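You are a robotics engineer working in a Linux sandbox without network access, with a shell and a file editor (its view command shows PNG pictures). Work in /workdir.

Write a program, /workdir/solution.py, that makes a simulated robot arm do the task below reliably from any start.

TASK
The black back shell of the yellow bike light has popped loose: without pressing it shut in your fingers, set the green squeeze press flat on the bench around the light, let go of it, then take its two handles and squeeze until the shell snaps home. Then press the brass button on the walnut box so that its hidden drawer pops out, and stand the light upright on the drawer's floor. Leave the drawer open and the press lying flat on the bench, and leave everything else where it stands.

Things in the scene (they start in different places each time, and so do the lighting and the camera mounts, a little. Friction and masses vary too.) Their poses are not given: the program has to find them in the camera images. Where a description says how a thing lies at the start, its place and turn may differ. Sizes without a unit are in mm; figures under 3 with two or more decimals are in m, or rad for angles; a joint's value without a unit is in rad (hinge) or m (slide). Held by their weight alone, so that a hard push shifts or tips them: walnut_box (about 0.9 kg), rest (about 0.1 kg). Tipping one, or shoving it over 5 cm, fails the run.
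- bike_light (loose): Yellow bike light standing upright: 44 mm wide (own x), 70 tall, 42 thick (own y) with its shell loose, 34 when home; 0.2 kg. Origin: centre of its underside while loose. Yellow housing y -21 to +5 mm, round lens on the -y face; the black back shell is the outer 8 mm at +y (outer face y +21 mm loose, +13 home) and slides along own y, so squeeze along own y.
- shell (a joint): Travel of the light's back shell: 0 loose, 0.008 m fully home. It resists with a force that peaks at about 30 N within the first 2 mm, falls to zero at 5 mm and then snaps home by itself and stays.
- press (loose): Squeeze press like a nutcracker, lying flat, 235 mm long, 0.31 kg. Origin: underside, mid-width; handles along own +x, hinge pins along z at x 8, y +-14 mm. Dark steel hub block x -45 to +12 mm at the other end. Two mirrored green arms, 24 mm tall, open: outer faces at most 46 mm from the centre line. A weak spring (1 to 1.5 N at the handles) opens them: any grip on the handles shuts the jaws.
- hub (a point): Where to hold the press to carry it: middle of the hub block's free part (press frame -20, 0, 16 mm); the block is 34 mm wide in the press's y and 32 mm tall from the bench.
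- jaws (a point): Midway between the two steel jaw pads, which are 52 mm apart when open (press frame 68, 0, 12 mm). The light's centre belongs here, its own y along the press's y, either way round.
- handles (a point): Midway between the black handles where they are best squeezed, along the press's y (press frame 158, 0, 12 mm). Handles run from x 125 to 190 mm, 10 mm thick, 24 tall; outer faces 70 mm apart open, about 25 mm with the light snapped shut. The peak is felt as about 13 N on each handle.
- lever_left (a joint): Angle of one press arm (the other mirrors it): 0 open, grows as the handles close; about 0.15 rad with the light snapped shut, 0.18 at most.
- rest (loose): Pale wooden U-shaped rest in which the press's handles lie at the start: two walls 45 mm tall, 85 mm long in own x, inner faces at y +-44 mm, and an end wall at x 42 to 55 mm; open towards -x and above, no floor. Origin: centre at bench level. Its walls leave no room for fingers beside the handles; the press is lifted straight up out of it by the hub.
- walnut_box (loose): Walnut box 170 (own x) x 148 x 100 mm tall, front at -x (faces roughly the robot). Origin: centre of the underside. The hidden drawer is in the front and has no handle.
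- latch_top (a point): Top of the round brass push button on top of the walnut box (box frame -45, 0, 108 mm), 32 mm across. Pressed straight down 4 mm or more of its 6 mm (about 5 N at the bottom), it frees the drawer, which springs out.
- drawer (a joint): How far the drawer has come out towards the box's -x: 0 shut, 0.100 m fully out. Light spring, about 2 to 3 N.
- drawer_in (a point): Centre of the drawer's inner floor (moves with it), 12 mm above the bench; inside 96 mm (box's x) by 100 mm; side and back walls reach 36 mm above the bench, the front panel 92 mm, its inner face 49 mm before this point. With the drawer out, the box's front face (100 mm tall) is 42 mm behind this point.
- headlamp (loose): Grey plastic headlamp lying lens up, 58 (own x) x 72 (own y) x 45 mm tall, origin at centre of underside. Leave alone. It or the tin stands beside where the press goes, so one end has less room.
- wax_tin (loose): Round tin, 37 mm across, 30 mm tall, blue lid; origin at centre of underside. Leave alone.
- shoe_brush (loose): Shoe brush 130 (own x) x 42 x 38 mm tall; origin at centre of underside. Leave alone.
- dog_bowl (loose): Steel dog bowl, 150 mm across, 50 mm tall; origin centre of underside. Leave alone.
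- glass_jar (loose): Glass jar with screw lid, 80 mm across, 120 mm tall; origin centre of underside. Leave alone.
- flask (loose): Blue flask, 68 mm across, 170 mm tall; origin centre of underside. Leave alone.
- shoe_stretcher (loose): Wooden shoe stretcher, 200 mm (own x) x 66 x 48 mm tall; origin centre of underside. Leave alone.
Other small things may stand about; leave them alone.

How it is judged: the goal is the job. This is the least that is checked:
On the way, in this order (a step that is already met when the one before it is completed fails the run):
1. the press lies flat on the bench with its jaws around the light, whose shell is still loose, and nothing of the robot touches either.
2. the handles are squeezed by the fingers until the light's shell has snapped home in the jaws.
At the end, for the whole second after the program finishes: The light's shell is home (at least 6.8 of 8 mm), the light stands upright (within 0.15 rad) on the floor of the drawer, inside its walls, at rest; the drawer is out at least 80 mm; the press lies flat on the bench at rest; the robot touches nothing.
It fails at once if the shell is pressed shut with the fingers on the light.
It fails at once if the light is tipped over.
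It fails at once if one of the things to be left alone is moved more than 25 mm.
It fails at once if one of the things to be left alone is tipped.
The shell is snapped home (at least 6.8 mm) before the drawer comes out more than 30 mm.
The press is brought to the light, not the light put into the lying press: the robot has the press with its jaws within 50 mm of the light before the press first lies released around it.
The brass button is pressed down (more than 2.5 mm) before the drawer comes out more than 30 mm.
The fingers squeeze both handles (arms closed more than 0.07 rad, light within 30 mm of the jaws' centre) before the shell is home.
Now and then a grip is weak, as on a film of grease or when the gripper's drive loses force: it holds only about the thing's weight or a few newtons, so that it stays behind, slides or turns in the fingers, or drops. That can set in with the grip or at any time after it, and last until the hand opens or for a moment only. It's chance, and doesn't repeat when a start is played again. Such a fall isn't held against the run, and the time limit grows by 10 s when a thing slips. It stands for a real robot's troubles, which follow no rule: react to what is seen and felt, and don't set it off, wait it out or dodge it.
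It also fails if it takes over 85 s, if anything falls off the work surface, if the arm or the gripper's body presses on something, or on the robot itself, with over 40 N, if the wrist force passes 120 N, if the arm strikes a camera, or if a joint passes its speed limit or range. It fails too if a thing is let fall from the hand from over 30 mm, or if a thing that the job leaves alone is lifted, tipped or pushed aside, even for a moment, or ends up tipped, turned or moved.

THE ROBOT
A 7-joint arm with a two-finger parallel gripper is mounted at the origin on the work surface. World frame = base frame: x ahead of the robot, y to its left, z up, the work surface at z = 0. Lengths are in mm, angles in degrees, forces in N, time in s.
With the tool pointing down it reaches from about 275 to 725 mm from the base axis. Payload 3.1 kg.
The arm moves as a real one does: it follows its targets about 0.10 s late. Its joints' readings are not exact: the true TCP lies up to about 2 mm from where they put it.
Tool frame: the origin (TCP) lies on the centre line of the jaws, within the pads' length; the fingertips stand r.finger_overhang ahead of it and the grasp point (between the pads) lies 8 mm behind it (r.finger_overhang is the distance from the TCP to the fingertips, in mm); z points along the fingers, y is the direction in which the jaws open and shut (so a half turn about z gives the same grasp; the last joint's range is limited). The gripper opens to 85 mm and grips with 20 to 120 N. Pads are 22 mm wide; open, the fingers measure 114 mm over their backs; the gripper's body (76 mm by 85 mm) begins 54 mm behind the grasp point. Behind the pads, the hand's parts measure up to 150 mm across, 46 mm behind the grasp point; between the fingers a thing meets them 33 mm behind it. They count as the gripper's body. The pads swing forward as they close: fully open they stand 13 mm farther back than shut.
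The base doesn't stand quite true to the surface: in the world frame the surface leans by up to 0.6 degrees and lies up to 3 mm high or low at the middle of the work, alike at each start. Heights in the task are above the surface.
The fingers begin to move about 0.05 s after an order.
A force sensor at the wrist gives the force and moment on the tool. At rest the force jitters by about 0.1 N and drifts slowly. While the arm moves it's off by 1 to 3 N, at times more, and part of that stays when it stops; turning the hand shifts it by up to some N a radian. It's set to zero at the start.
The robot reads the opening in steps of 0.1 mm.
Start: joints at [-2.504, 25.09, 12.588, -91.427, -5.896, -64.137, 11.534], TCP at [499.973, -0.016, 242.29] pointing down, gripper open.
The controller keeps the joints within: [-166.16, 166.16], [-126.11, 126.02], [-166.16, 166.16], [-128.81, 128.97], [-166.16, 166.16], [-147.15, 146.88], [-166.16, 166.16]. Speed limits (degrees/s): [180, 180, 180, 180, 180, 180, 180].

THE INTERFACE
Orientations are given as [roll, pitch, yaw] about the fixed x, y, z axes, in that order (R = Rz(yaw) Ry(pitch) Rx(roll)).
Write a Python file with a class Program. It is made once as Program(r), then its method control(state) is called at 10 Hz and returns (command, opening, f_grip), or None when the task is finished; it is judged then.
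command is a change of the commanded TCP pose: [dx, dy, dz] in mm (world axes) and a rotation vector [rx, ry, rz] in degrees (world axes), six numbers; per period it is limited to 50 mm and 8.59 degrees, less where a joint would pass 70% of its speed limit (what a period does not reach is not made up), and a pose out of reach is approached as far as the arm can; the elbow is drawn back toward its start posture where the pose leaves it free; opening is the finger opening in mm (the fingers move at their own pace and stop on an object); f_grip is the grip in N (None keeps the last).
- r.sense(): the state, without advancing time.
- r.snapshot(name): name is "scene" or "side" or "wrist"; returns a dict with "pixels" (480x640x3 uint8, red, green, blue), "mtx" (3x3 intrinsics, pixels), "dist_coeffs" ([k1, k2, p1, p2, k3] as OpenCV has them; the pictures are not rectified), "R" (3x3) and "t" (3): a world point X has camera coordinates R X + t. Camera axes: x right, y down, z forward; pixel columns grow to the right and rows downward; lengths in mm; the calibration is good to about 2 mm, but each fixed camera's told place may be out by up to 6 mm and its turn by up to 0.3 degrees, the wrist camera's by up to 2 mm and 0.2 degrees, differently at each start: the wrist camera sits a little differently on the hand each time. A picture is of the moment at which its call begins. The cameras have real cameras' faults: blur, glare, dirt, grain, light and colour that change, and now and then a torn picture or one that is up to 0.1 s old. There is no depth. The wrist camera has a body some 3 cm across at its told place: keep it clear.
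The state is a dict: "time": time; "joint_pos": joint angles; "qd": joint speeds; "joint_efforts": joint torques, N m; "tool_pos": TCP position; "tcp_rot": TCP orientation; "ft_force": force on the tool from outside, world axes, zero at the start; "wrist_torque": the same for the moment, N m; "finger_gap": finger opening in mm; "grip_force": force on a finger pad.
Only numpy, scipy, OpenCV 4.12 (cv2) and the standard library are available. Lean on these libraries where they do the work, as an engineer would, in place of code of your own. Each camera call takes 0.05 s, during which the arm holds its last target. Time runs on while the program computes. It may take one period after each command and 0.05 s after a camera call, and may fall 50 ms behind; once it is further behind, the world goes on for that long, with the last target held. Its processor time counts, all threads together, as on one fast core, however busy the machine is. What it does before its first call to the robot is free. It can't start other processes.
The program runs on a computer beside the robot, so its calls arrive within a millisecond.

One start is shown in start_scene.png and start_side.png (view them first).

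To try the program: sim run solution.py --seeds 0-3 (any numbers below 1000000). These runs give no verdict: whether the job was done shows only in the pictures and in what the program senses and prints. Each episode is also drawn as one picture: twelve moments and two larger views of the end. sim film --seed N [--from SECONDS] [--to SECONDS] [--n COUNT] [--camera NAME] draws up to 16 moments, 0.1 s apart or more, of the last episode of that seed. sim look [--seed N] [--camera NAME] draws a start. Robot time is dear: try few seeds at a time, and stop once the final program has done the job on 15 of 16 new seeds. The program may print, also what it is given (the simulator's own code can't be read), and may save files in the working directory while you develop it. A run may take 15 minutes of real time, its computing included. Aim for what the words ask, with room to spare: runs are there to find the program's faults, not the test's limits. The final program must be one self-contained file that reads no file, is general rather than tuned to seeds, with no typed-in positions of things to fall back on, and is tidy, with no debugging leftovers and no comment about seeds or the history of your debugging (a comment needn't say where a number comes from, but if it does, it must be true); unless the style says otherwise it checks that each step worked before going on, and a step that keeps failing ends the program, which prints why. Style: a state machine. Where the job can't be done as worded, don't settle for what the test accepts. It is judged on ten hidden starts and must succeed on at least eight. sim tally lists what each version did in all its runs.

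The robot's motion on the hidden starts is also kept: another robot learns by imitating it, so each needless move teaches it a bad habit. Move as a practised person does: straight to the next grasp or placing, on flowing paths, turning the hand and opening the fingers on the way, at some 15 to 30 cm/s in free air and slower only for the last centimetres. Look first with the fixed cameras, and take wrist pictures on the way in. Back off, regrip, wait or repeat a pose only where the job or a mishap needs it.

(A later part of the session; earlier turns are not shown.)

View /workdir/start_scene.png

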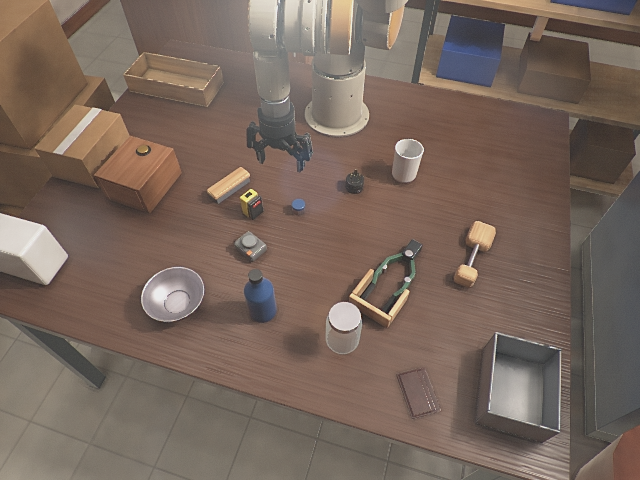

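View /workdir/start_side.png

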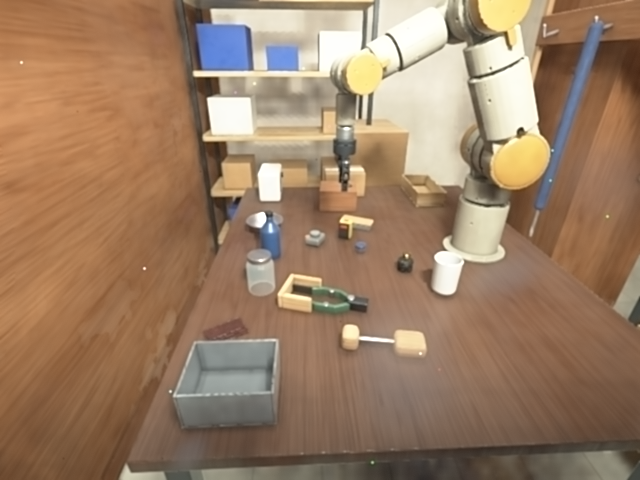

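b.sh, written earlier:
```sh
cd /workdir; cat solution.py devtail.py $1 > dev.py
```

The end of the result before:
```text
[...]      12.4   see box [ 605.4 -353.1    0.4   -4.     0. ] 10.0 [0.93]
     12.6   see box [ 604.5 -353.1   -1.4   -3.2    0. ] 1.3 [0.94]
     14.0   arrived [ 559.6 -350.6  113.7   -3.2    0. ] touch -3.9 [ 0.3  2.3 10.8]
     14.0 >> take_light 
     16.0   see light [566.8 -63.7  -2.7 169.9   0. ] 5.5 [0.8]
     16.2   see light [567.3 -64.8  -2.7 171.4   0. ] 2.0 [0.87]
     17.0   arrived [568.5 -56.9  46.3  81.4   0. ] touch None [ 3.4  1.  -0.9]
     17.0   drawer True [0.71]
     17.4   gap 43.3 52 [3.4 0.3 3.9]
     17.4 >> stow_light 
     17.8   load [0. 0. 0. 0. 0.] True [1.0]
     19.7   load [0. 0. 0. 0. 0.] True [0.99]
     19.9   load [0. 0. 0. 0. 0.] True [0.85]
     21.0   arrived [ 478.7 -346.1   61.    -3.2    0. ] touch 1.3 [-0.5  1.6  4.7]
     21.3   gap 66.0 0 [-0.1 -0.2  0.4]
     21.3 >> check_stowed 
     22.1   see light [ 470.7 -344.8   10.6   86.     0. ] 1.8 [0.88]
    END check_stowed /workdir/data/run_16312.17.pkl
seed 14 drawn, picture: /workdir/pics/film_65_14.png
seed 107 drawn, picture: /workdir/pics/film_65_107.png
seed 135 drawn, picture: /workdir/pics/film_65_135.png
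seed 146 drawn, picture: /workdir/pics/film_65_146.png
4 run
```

```bash
cd /workdir && cat -n solution.py | sed -n 1,480p
```

```bash
cd /workdir && cat -n solution.py | sed -n 480,1100p
```

```bash
cd /workdir && cat devtail.py b.sh ed.py show.py; cat t12.py; sim tally | tail -40
```

```text
     1	"""Snap a bike light's shell home with a squeeze press, then stand the light in a box's hidden drawer.
     2	
     3	The scene camera finds everything by matching simple solid models; wrist pictures on the way in refine the
     4	poses by edge fitting. A state machine (class Program) runs the steps, checks each, and recovers from slips.
     5	
     6	Lengths are in mm and angles in degrees. A pose is (x, y, z, yaw, pitch), where a positive pitch raises the
     7	frame's +x axis. The hand's frame is at the TCP, with x toward the wrist camera, y along the jaws and z up.
     8	"""
     9	from collections import Counter, deque
    10	from dataclasses import dataclass, replace
    11	from itertools import islice, product
    12	
    13	import cv2
    14	import numpy as np
    15	from scipy.ndimage import gaussian_filter1d
    16	from scipy.optimize import least_squares
    17	from scipy.spatial.transform import Rotation
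    18	
    19	# ----------------------------------------------------------------------- poses
    20	
    21	UP = np.array([0, 0, 1, 0, 0])
    22	YAW = np.array([0, 0, 0, 1, 0])
    23	
    24	
    25	def axes(yaw, pitch=0):
    26	    c, s = np.cos(np.radians(yaw)), np.sin(np.radians(yaw))
    27	    cp, sp = np.cos(np.radians(pitch)), np.sin(np.radians(pitch))
    28	    return np.array([[c * cp, -s, -c * sp], [s * cp, c, -s * sp], [sp, 0, cp]])
    29	
    30	
    31	def attitude(poses):
    32	    return Rotation.from_euler("yz", poses[..., [4, 3]] * (-1, 1), degrees=True)
    33	
    34	
    35	def place(pose, points):
    36	    """World coordinates of points given in the frame of a pose."""
    37	    return np.asarray(points, float) @ axes(*pose[3:]).T + pose[:3]
    38	
    39	
    40	def swept(poses, points):
    41	    """The same for each of several poses."""
    42	    poses = np.atleast_2d(poses)
    43	    return points @ attitude(poses).as_matrix().transpose(0, 2, 1) + poses[:, None, :3]
    44	
    45	
    46	def offset(pose, x=0, y=0, z=0, yaw=0, pitch=0):
    47	    """A pose moved along its own axes, then turned."""
    48	    return np.array([*place(pose, (x, y, z)), (pose[3] + yaw + 180) % 360 - 180, pose[4] + pitch])
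    49	
    50	
    51	def relative(pose, base):
    52	    """The offset that takes base to pose."""
    53	    return np.array([*(pose - base)[:3] @ axes(*base[3:]), (pose[3] - base[3] + 180) % 360 - 180, pose[4] - base[4]])
    54	
    55	
    56	def undo(pose, change):
    57	    """The base from which an offset leads to pose."""
    58	    return offset(offset(pose, 0, 0, 0, *-change[3:]), *-change[:3])
    59	
    60	
    61	# ---------------------------------------------------------------- shape models
    62	
    63	@dataclass
    64	class Part:
    65	    """A convex solid whose first n_top points outline its top. A model is a list of parts."""
    66	    points: np.ndarray
    67	    n_top: int
    68	    colour: tuple
    69	    layer: int = 0        # higher layers are drawn over lower ones
    70	    edges: str = "all"    # which of its edges are fit to measure by: "all", "top" or "none"
    71	
    72	
    73	def level(outline, z):
    74	    return np.column_stack([outline, np.full(len(outline), float(z))])
    75	
    76	
    77	def prism(outline, z0, z1, colour, base=None, **style):
    78	    points = np.vstack([level(outline, z1), level(outline if base is None else base, z0)])
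    79	    return Part(points, len(outline), colour, **style)
    80	
    81	
    82	def rect(x0, x1, y0, y1):
    83	    return np.array([(x0, y0), (x1, y0), (x1, y1), (x0, y1)], float)
    84	
    85	
    86	def disc(x, y, radius):
    87	    a = np.linspace(0, 2 * np.pi, 16, endpoint=False)
    88	    return np.column_stack([x + radius * np.cos(a), y + radius * np.sin(a)])
    89	
    90	
    91	def height_of(model):
    92	    return max(part.points[:, 2].max() for part in model)
    93	
    94	
    95	YELLOW, BLACK, GREY, STEEL = (225, 210, 70), (45, 45, 45), (130, 130, 130), (190, 190, 190)
    96	GREEN, PINE, WALNUT, BLUE = (75, 130, 95), (230, 195, 135), (195, 130, 85), (60, 95, 175)
    97	BRASS, BENCH = (215, 175, 75), (120, 85, 70)
    98	
    99	
   100	def light_model(shell_face):
   101	    return [prism(rect(-22, 22, -21, 5), 0, 69, YELLOW),
   102	            prism(rect(-18, 18, 5, shell_face - 7.9), 4, 66, GREY, edges="none"),
   103	            prism(rect(-21, 21, shell_face - 8, shell_face), 1, 68, BLACK, edges="none"),
   104	            Part(np.insert(disc(0, 45, 16), 1, -22, axis=1), 0, (160, 160, 160), edges="none"),
   105	            prism(rect(-10.2, 10.2, -14.1, -1.9), 70, 71, BLACK, layer=1)]
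   106	
   107	
   108	def press_model():
   109	    parts = [prism(rect(-45, 12, -16.7, 16.7), 0, 31, (55, 58, 62), layer=2, edges="top"),
   110	             prism(disc(2.6, 0, 10.5), 34.5, 35, STEEL, layer=3, edges="top")]
   111	    outer = np.array([(6, 18), (39.7, 42), (98.5, 44.5), (127, 35.3), (190, 35)])
   112	    inner = np.array([(11, 10.5), (42.7, 33.2), (97, 35.2), (124, 26), (190, 25)])
   113	    for mirror in ((1, 1), (1, -1)):
   114	        for i, colour in enumerate((GREEN, GREEN, GREEN, BLACK)):
   115	            outline = np.array([outer[i], outer[i + 1], inner[i + 1], inner[i]]) * mirror
   116	            parts.append(prism(outline, 0, 23, colour, edges="top"))
   117	        parts.append(prism(disc(68, 34 * mirror[1], 8), 23, 24, STEEL, layer=1, edges="none"))
   118	    return parts
   119	
   120	
   121	LIGHT_LOOSE, LIGHT_SHUT, PRESS = light_model(21), light_model(13), press_model()
   122	REST = [prism(rect(*sides), 0, 45, PINE, layer=4, edges="none")
   123	        for sides in ((111, 196, 44, 57), (111, 196, -57, -44), (196, 209, -57, 57))]
   124	BOX = [prism(rect(-85, 85, -74, 74), 0, 100, WALNUT),
   125	       prism(disc(-45, 0, 21.5), 100, 102, (70, 65, 60), layer=1),
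   126	       prism(disc(-45, 0, 15.5), 106, 108, BRASS, layer=2)]
   127	OPEN_DRAWER_FRONT = [prism(rect(-186, -176, -60, 60), 4, 92, WALNUT)]
   128	HEADLAMP = [prism(rect(-28, 28, -35, 35), 0, 30, GREY), prism(disc(0, 0, 21), 30, 45, (175, 175, 170), layer=1)]
   129	TIN = [prism(disc(0, 0, 18), 0, 20, (110, 100, 100)), prism(disc(0, 0, 18.5), 20, 30, BLUE, layer=1)]
   130	BRUSH = [prism(rect(-62, 62, -19, 19), 0, 18, (90, 85, 80)), prism(rect(-65, 65, -21, 21), 18, 38, PINE, layer=1)]
   131	FLASK = [prism(disc(0, 0, 34), 0, 115, BLUE), prism(disc(0, 0, 15), 115, 150, BLUE, base=disc(0, 0, 34), layer=1),
   132	         prism(disc(0, 0, 16), 150, 170, (70, 70, 65), layer=2)]
   133	JAR = [prism(disc(0, 0, 40), 0, 105, (200, 190, 180)), prism(disc(0, 0, 37), 105, 120, (205, 200, 200), layer=1)]
   134	BOWL = [prism(disc(0, 0, 75), 0, 50, STEEL, base=disc(0, 0, 40))]
   135	
   136	# ---------------------------------------------------------------------- vision
   137	
   138	# Brightness and two boosted colour differences.
   139	OPPONENT = np.float32([[1 / 3, 1 / 3, 1 / 3], [1.5, -1.5, 0], [0.6, 0.6, -1.2]])
   140	
   141	# How freely an edge fit may change each number of a pose; 0 holds it.
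   142	ON_BENCH, ANY_HEIGHT, ANY_PITCH = (20, 20, 0, 20, 0), (20, 20, 3, 20, 0), (20, 20, 20, 20, 20)
   143	
   144	
   145	class View:
   146	    """An undistorted picture, the median of some shots, with its pinhole camera."""
   147	    maps = {}
   148	
   149	    def __init__(self, camera, shots):
   150	        self.K, self.R, self.t, distortion = (np.asarray(shots[-1][k], float) for k in ("mtx", "R", "t", "dist_coeffs"))
   151	        self.eye = -self.R.T @ self.t
   152	        pixels = shots[0]["pixels"]
   153	        if len(shots) > 1:
   154	            pixels = np.median([shot["pixels"] for shot in shots], axis=0).astype(np.uint8)
   155	        self.size = np.array(pixels.shape[1::-1])
   156	        if camera not in self.maps:
   157	            maps = cv2.initUndistortRectifyMap(self.K, distortion, None, self.K, tuple(self.size), cv2.CV_16SC2)
   158	            self.maps[camera] = maps, cv2.remap(np.ones(pixels.shape[:2], np.uint8), *maps, cv2.INTER_LINEAR)
   159	        maps, valid = self.maps[camera]
   160	        self.valid = valid.copy()
   161	        self.pixels = cv2.remap(pixels, *maps, cv2.INTER_LINEAR, borderMode=cv2.BORDER_REPLICATE)
   162	        self.rgb = cv2.GaussianBlur(self.pixels.astype(np.float32), (0, 0), 0.8)
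   163	        self.image = cv2.transform(self.rgb, OPPONENT)
   164	        self.bench, self.gain = np.float32(BENCH), 1
   165	        if camera == "scene":
   166	            # The bench fills most of this view, so it shows how far bright colours are washed out.
   167	            self.bench = np.median(self.rgb[100:380:4, 100:540:4], axis=(0, 1))
   168	            self.gain = self.bench.mean() / np.mean(BENCH)
   169	
   170	    def colours(self, drawn):
   171	        """How the bench and each outline should look here."""
   172	        rgb = np.minimum(self.gain * np.float32([face[3] for face in drawn]), 255)
   173	        return np.vstack([self.bench, rgb]).astype(np.float32) @ OPPONENT.T
   174	
   175	    def erase(self, mask):
   176	        self.pixels[mask > 0] = self.rgb[mask > 0] = self.bench
   177	
   178	    def project(self, points):
   179	        p = (points @ self.R.T + self.t) @ self.K.T
   180	        return p[..., :2] / np.maximum(p[..., 2:], 20)
   181	
   182	    def lift(self, pixel, z):
   183	        """The point at height z that is seen at a pixel."""
   184	        ray = self.R.T @ np.linalg.solve(self.K, [*pixel, 1.0])
   185	        return self.eye + ray * (z - self.eye[2]) / ray[2]
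   186	
   187	    def pixels_per_mm(self, z):
   188	        return self.K[0, 0] / max(self.eye[2] - z, 60)
   189	
   190	    def hide(self, points):
   191	        """Disregard the part of the picture that the hull of some points covers."""
   192	        cv2.fillConvexPoly(self.valid, cv2.convexHull(self.project(points).astype(np.int32)), 0)
   193	
   194	    def sees(self, points):
   195	        uv = self.project(points).astype(int)
   196	        inside = np.clip(uv, 5, self.size - 6)
   197	        return np.all(uv == inside, axis=-1) & (self.valid[inside[:, 1], inside[:, 0]] > 0)
   198	
   199	
   200	def faces(model, pose, view):
   201	    """The model's outlines in drawing order: (part, vertex indices, pixels, colour)."""
   202	    drawn = []
   203	    for part in model:
   204	        world = place(pose, part.points)
   205	        uv = view.project(world)
   206	        distance = np.linalg.norm((world.mean(0) - view.eye)[:2])
   207	        hull = cv2.convexHull(uv.astype(np.float32), returnPoints=False).ravel()
   208	        drawn.append(((part.layer, 0, -distance), part, hull, uv[hull], np.multiply(part.colour, 0.8)))
   209	        if part.n_top:
   210	            drawn.append(((part.layer, 1, -distance), part, np.arange(part.n_top), uv[:part.n_top], part.colour))
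   211	    return [face[1:] for face in sorted(drawn, key=lambda face: face[0])]
   212	
   213	
   214	def paint(drawn, size, corner=0, zoom=1):
   215	    """A label image of the outlines (0 is the bench)."""
   216	    labels = np.zeros(size[::-1], np.uint8)
   217	    for label, (_, _, uv, _) in enumerate(drawn, 1):
   218	        points = ((uv - corner + 0.5) * zoom - 0.5) * 16
   219	        cv2.fillConvexPoly(labels, points.astype(np.int32), label, shift=4)
   220	    return labels
   221	
   222	
   223	def match(model, pose, view, reach):
   224	    """Slide the model's picture up to reach mm about a pose. Returns the best correlation and its pose."""
   225	    drawn = faces(model, pose, view)
   226	    uv = np.vstack([face[2] for face in drawn])
   227	    anchor = np.array([*pose[:2], pose[2] + 0.7 * height_of(model)])
   228	    per_mm = view.K[0, 0] / np.linalg.norm(view.eye - anchor)
   229	    shrink = int(np.clip(np.ceil(np.ptp(uv, axis=0).max() / 70), 1, 6))
   230	    slide = shrink * int(np.ceil(reach * per_mm / shrink))
   231	    lo = np.maximum(uv.min(0) - 8 * per_mm, slide // 2).astype(int)
   232	    hi = np.minimum(uv.max(0) + 8 * per_mm, view.size - slide // 2).astype(int)
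   233	    cells = (hi - lo) // shrink
   234	    if cells.min() < 8:
   235	        return 0.0, pose
   236	    labels, colours = paint(drawn, 2 * cells, lo, 2 / shrink), view.colours(drawn)
   237	    template = cv2.resize(colours.take(labels, axis=0), tuple(cells), interpolation=cv2.INTER_AREA)
   238	    span = cells * shrink + 2 * slide
   239	    window = cv2.getRectSubPix(view.pixels, tuple(span), tuple(lo - slide + (span - 1) / 2))
   240	    window = cv2.resize(window, tuple(span // shrink), interpolation=cv2.INTER_AREA)
   241	    window = cv2.transform(window.astype(np.float32), OPPONENT)
   242	    _, score, _, peak = cv2.minMaxLoc(cv2.matchTemplate(window, template, cv2.TM_CCOEFF_NORMED))
   243	    pixel = view.project(anchor) + np.array(peak) * shrink - slide
   244	    return score, np.array([*view.lift(pixel, anchor[2])[:2], *pose[2:]])
   245	
   246	
   247	def best_match(model, poses, view, reach):
   248	    return max((match(model, pose, view, reach) for pose in poses), key=lambda found: found[0])
   249	
   250	
   251	def visible_edges(model, pose, view):
   252	    """Points along the model's visible edges, with their outward normals in the picture and steps in colour."""
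   253	    drawn = faces(model, pose, view)
   254	    labels, colours = paint(drawn, view.size), view.colours(drawn)
   255	    spacing = np.clip(np.ptp(np.vstack([face[2] for face in drawn]), axis=0).max() / 20, 1.5, 6)
   256	    points, normals, owners = [], [], []
   257	    for label, (part, index, uv, _) in enumerate(drawn, 1):
   258	        if part.edges == "none" or (part.edges == "top" and index.max() >= part.n_top):
   259	            continue
   260	        along = np.roll(uv, -1, axis=0) - uv
   261	        length = np.linalg.norm(along, axis=1) + 1e-6
   262	        count = np.clip(length // spacing, length > 1.5, 16).astype(int)
   263	        edge = np.repeat(np.arange(len(uv)), count)
   264	        share = ((np.arange(len(edge)) - (np.cumsum(count) - count)[edge] + 0.5) / count[edge])[:, None]
   265	        corners = part.points[index]
   266	        points.append(corners[edge] * (1 - share) + np.roll(corners, -1, axis=0)[edge] * share)
   267	        normal = along[:, ::-1] * (1, -1) / length[:, None]
   268	        normals.append((normal * np.sign(np.sum(normal * (uv - uv.mean(0)), axis=1))[:, None])[edge])
   269	        owners.append(np.full(len(edge), label))
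   270	    points, normals, owners = np.vstack(points), np.vstack(normals), np.concatenate(owners)
   271	    seen = view.sees(place(pose, points))
   272	    points, normals, owners = points[seen], normals[seen], owners[seen]
   273	    uv = view.project(place(pose, points))
   274	    inner, outer = (labels[tuple(np.rint(uv + d * normals).astype(int).T[::-1])] for d in (-1.5, 2))
   275	    step = colours[outer] - colours[inner]
   276	    contrast = np.linalg.norm(step, axis=1)
   277	    keep = (inner == owners) & (outer < owners) & (contrast > 55 * min(view.gain, 1))
   278	    return points[keep], normals[keep], step[keep] / contrast[keep, None]
   279	
   280	
   281	def seek_edges(view, uv, normals, steps, reach):
   282	    """Look up to reach pixels across each edge for its step in colour. Returns the pixels and which are sound."""
   283	    offsets = np.arange(-reach - 1, reach + 1.1, 0.5)
   284	    lines = uv[:, None] + offsets[:, None] * normals[:, None]
   285	    tangents = normals[:, None, ::-1] * (1, -1)
   286	    strips = sum(cv2.remap(view.image, (lines + k * tangents).astype(np.float32), None, cv2.INTER_LINEAR)
   287	                 for k in (-1.5, 0, 1.5)) / 3
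   288	    profile = np.einsum("nkc,nc->nk", strips, steps)
   289	    rise = profile[:, 4:] - profile[:, :-4]
   290	    peak = rise.argmax(1)
   291	    sound = (rise.max(1) > 3.5) & (peak > 0) & (peak < rise.shape[1] - 1)
   292	    return uv + offsets[2:-2][peak, None] * normals, sound
   293	
   294	
   295	def fit_edges(model, pose, view, freedom=ON_BENCH, reaches=(4, 2, 1.2)):
   296	    """Pull a nearly right pose onto the picture's edges, seeking them over shrinking reaches in mm.
   297	
   298	    Returns the pose and the share of the edges that agree with it.
   299	    """
   300	    basis = np.diag(freedom)[np.nonzero(freedom)]
   301	    start, change = pose, np.zeros(len(basis))
   302	    per_mm = view.pixels_per_mm(pose[2] + height_of(model))
   303	    for reach in reaches:
   304	        reach = round(max(reach * per_mm, 2.5))
   305	        points, normals, steps = visible_edges(model, pose, view)
   306	        if len(points) < 12:
   307	            return pose, 0.0
   308	        found, sound = seek_edges(view, view.project(place(pose, points)), normals, steps, reach)
   309	        if sound.sum() < 12:
   310	            return pose, 0.0
   311	
   312	        def misses(c):
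   313	            return np.sum((view.project(place(start + c @ basis, points)) - found) * normals, axis=1)[sound]
   314	
   315	        change = least_squares(lambda c: np.append(misses(c), c), change, loss="cauchy", f_scale=reach / 4,
   316	                               max_nfev=8, x_scale="jac").x
   317	        pose = start + change @ basis
   318	    return pose, np.sum(np.abs(misses(change)) < max(1.3, 0.8 * per_mm)) / len(points)
   319	
   320	
   321	def refine(model, guesses, view, reach, freedom=ON_BENCH):
   322	    """The pose up to reach mm from the likeliest guess that fits a picture, or None if none fits well."""
   323	    score, pose = best_match(model, guesses, view, reach) if reach else (1, guesses[0])
   324	    pose, agreeing = fit_edges(model, pose, view, freedom)
   325	    return pose if score > 0.25 and agreeing > 0.45 else None
   326	
   327	
   328	CUES = {"yellow": lambda r, g, b: np.minimum(r, g) - b - 0.5 * np.abs(r - g),
   329	        "green": lambda r, g, b: np.maximum(g - np.maximum(r, b) + 0.3 * (g - r), 0),
   330	        "orange": lambda r, g, b: r - 0.7 * b,
   331	        "blue": lambda r, g, b: b - r,
   332	        "grey": lambda r, g, b: 1.5 * b - r,
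   333	        "pale": lambda r, g, b: g,
   334	        "dark": lambda r, g, b: -g}
   335	
   336	
   337	@dataclass
   338	class Sought:
   339	    """How to look for a thing: a patch of some colour and radius marks the model's point spot, to within reach."""
   340	    model: list
   341	    cues: tuple
   342	    radius: float
   343	    spot: tuple
   344	    reach: float
   345	    yaws: range = range(1)
   346	    tries: int = 6
   347	    checks: int = 0           # how many of the best matches may be tried against the picture's edges
   348	    edge_weight: float = 0.5
   349	    least_score: float = 0.35
   350	
   351	
   352	# In the order of search. A cup may stand about, and looks much like the jar.
   353	SOUGHT = {"light": Sought(LIGHT_LOOSE, ("yellow", "dark"), 22, (0, -8, 45), 22, range(0, 360, 30), tries=5, checks=4,
   354	                          edge_weight=0.15, least_score=0.45),
   355	          "press": Sought(PRESS + REST, ("green",), 55, (68, 0, 15), 45, range(-90, 91, 15), tries=4, checks=2,
   356	                          least_score=0.45),
   357	          "box": Sought(BOX, ("orange", "pale"), 90, (0, 0, 85), 50, range(-48, 49, 12), tries=4, checks=12,
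   358	                        least_score=0.5),
   359	          "flask": Sought(FLASK, ("blue",), 50, (0, 0, 70), 30),
   360	          "bowl": Sought(BOWL, ("grey",), 75, (0, 0, 45), 40),
   361	          "tin": Sought(TIN, ("blue",), 18, (0, 0, 28), 10),
   362	          "brush": Sought(BRUSH, ("pale",), 35, (0, 0, 35), 30, range(0, 180, 20), tries=3),
   363	          "jar": Sought(JAR, ("grey", "pale"), 55, (0, 0, 80), 40),
   364	          "cup": Sought(JAR, ("grey", "pale"), 55, (0, 0, 80), 40, least_score=0.58),
   365	          "headlamp": Sought(HEADLAMP, ("grey",), 35, (0, 0, 30), 15, range(0, 180, 30), tries=4)}
   366	MAIN_THINGS = ("light", "press", "box")
   367	BESIDE_LIGHT = ("tin", "headlamp", "brush")
   368	
   369	
   370	def patches(view, cue, radius):
   371	    """The pixels at the centres of patches that stand out by a colour, the strongest first."""
   372	    sigma = 0.28 * radius * view.pixels_per_mm(0)
   373	    colour = cv2.pyrDown(CUES[cue](*cv2.split(view.rgb)))
   374	    response = cv2.pyrUp(cv2.GaussianBlur(colour, (0, 0), sigma) - cv2.GaussianBlur(colour, (0, 0), 2 * sigma))
   375	    spacing = 2 * int(1.4 * sigma) + 5
   376	    rows, columns = np.nonzero((response == cv2.dilate(response, np.ones((spacing, spacing)))) & (response > 0))
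   377	    return np.column_stack([columns, rows])[np.argsort(-response[rows, columns])]
   378	
   379	
   380	def search(view, sought, allowed):
   381	    """Try the model at each yaw on the strongest patches in allowed places. Returns the score and the pose."""
   382	    def about(point, yaws):
   383	        return [offset(np.array([*point, yaw, 0]), *np.negative(sought.spot)) for yaw in yaws]
   384	
   385	    poses = []
   386	    for cue in sought.cues:
   387	        points = (view.lift(pixel, sought.spot[2]) for pixel in patches(view, cue, sought.radius))
   388	        for point in islice(filter(allowed, points), sought.tries):
   389	            poses += about(point, sought.yaws)
   390	    if not poses:
   391	        return 0.0, None
   392	    matches = sorted((match(sought.model, pose, view, sought.reach) for pose in poses), key=lambda found: -found[0])
   393	    results = []
   394	    for score, pose in matches[:sought.checks or 1]:
   395	        if len(sought.yaws) > 1:
   396	            yaws = pose[3] + sought.yaws.step * np.linspace(-0.5, 0.5, 5 if sought.checks else 7)
   397	            score, pose = best_match(sought.model, about(place(pose, sought.spot), yaws), view, 12)
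   398	        if sought.checks:
   399	            fitted, agreeing = fit_edges(sought.model, pose, view, reaches=(9, 5))
   400	            score, pose = score + sought.edge_weight * (agreeing - score), fitted if agreeing > 0.6 else pose
   401	        results.append((score, pose))
   402	        if score > 0.8:
   403	            break
   404	    return max(results, key=lambda found: found[0])
   405	
   406	
   407	def survey(view, wanted):
   408	    """The poses of those wanted things that can be seen in a picture from the scene camera."""
   409	    found, taken = {}, np.zeros(view.size[::-1], np.uint8)
   410	
   411	    def allowed(point):
   412	        column, row = np.clip(view.project(point), 0, view.size - 1).astype(int)
   413	        in_work_area = point[0] > 200 and np.hypot(*point[:2]) < 950 and abs(point[1]) < 620
   414	        astray = name in BESIDE_LIGHT and "light" in found and np.hypot(*(point[:2] - found["light"][:2])) > 190
   415	        return in_work_area and not astray and (name in MAIN_THINGS or not taken[row, column])
   416	
   417	    for name, sought in wanted.items():
   418	        score, pose = search(view, sought, allowed)
   419	        if score > sought.least_score:
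   420	            found[name] = pose
   421	            outline = paint(faces(sought.model, pose, view), view.size)
   422	            taken |= outline
   423	            if name not in MAIN_THINGS:
   424	                view.erase(cv2.dilate(outline, np.ones((3, 3))))
   425	    return found
   426	
   427	
   428	# -------------------------------------------------------------------- planning
   429	
   430	PERIOD = 0.1
   431	SPEED, CREEP, TURN_RATE, ACCELERATION = 270, 11, 70, 800
   432	TO_MM = np.array([1, 1, 1, SPEED / TURN_RATE, 2 * SPEED / TURN_RATE])   # weighs turns against travel
   433	RUN_IN = 18                                                             # straight descent for the last pictures
   434	SHOULDER, HAND_LENGTH, ARM_REACH = np.array([0, 0, 366]), 349, 705
   435	
   436	JAWS_X = 68
   437	HUB_GRIP = np.array([-20, 0, 18, 0, 0])          # the hand's offset from the press it carries
   438	LIGHT_GRIPS = np.array([(0, -8, 49, 90, 0), (0, -8, 49, -90, 0)])   # and from the light, held by its housing's sides
   439	HANDLE_GRIP_Z = 15.5
   440	BUTTON = (-45, 0, 108)
   441	DRAWER_FLOOR = (-130, 0, 12)                     # in the box's frame, midway across the open drawer
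   442	LEAST_ROOM = 0                                   # between the hand's generous outline and a neighbour
   443	HUB_OPENING, HUB_RELEASE, HANDLE_OPENING, LIGHT_OPENING = 58, 48, 78, 66
   444	
   445	# Outlines as rounded blocks: centre x, half length, half width, corner radius, height.
   446	# The flask, bowl, jar and cup are located less exactly, so theirs are a little oversize.
   447	BLOCKS = {"light": [(0, 22, 21, 0, 71)],
   448	          "press": [(-16, 29, 17, 0, 35), (101, 89, 46, 0, 24)],
   449	          "rest": [(160, 49, 57, 0, 45)],
   450	          "box": [(0, 85, 74, 0, 100), (-45, 22, 22, 22, 108)],
   451	          "drawer": [(-130, 45, 60, 0, 36), (-181, 5, 60, 0, 92)],
   452	          "flask": [(0, 40, 40, 40, 170)],
   453	          "bowl": [(0, 82, 82, 82, 50)],
   454	          "jar": [(0, 47, 47, 47, 120)],
   455	          "cup": [(0, 47, 47, 47, 120)],
   456	          "tin": [(0, 19, 19, 19, 30)],
   457	          "headlamp": [(0, 29, 36, 5, 45)],
   458	          "brush": [(0, 65, 21, 0, 38)]}
   459	
   460	
   461	def grid(xs, ys, z):
   462	    return np.array([(x, y, z) for x in xs for y in ys], float)
   463	
   464	
   465	def fingertip(opening):
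   466	    """Height of the fingertips above the TCP: the pads swing back on their links as they open."""
   467	    return 46 - np.sqrt(57.2 ** 2 - (opening / 2 - 5) ** 2)
   468	
   469	
   470	def hand_points(opening):
   471	    """Points on the underside of the fingers, the linkage, the body and the camera."""
   472	    half, tip, both = opening / 2, fingertip(opening), np.array([-1, 1])
   473	    return np.vstack([grid((-11, 11), both * half, tip), grid((-11, 11), both * (half + 8), tip),
   474	                      grid((-11, 11), both * (half + 14.5), tip + 22), grid((-20, 20), both * (half + 22), 40),
   475	                      grid((-20, 20), (-75, -50, 0, 50, 75), 54), grid((-38, 38), (-43, 0, 43), 62),
   476	                      grid((50, 88), (-25, 0, 25), 112)])
   477	
   478	
   479	def hand_hulls(opening):
   480	    """Convex lumps that cover what the wrist camera sees of the gripper."""
```

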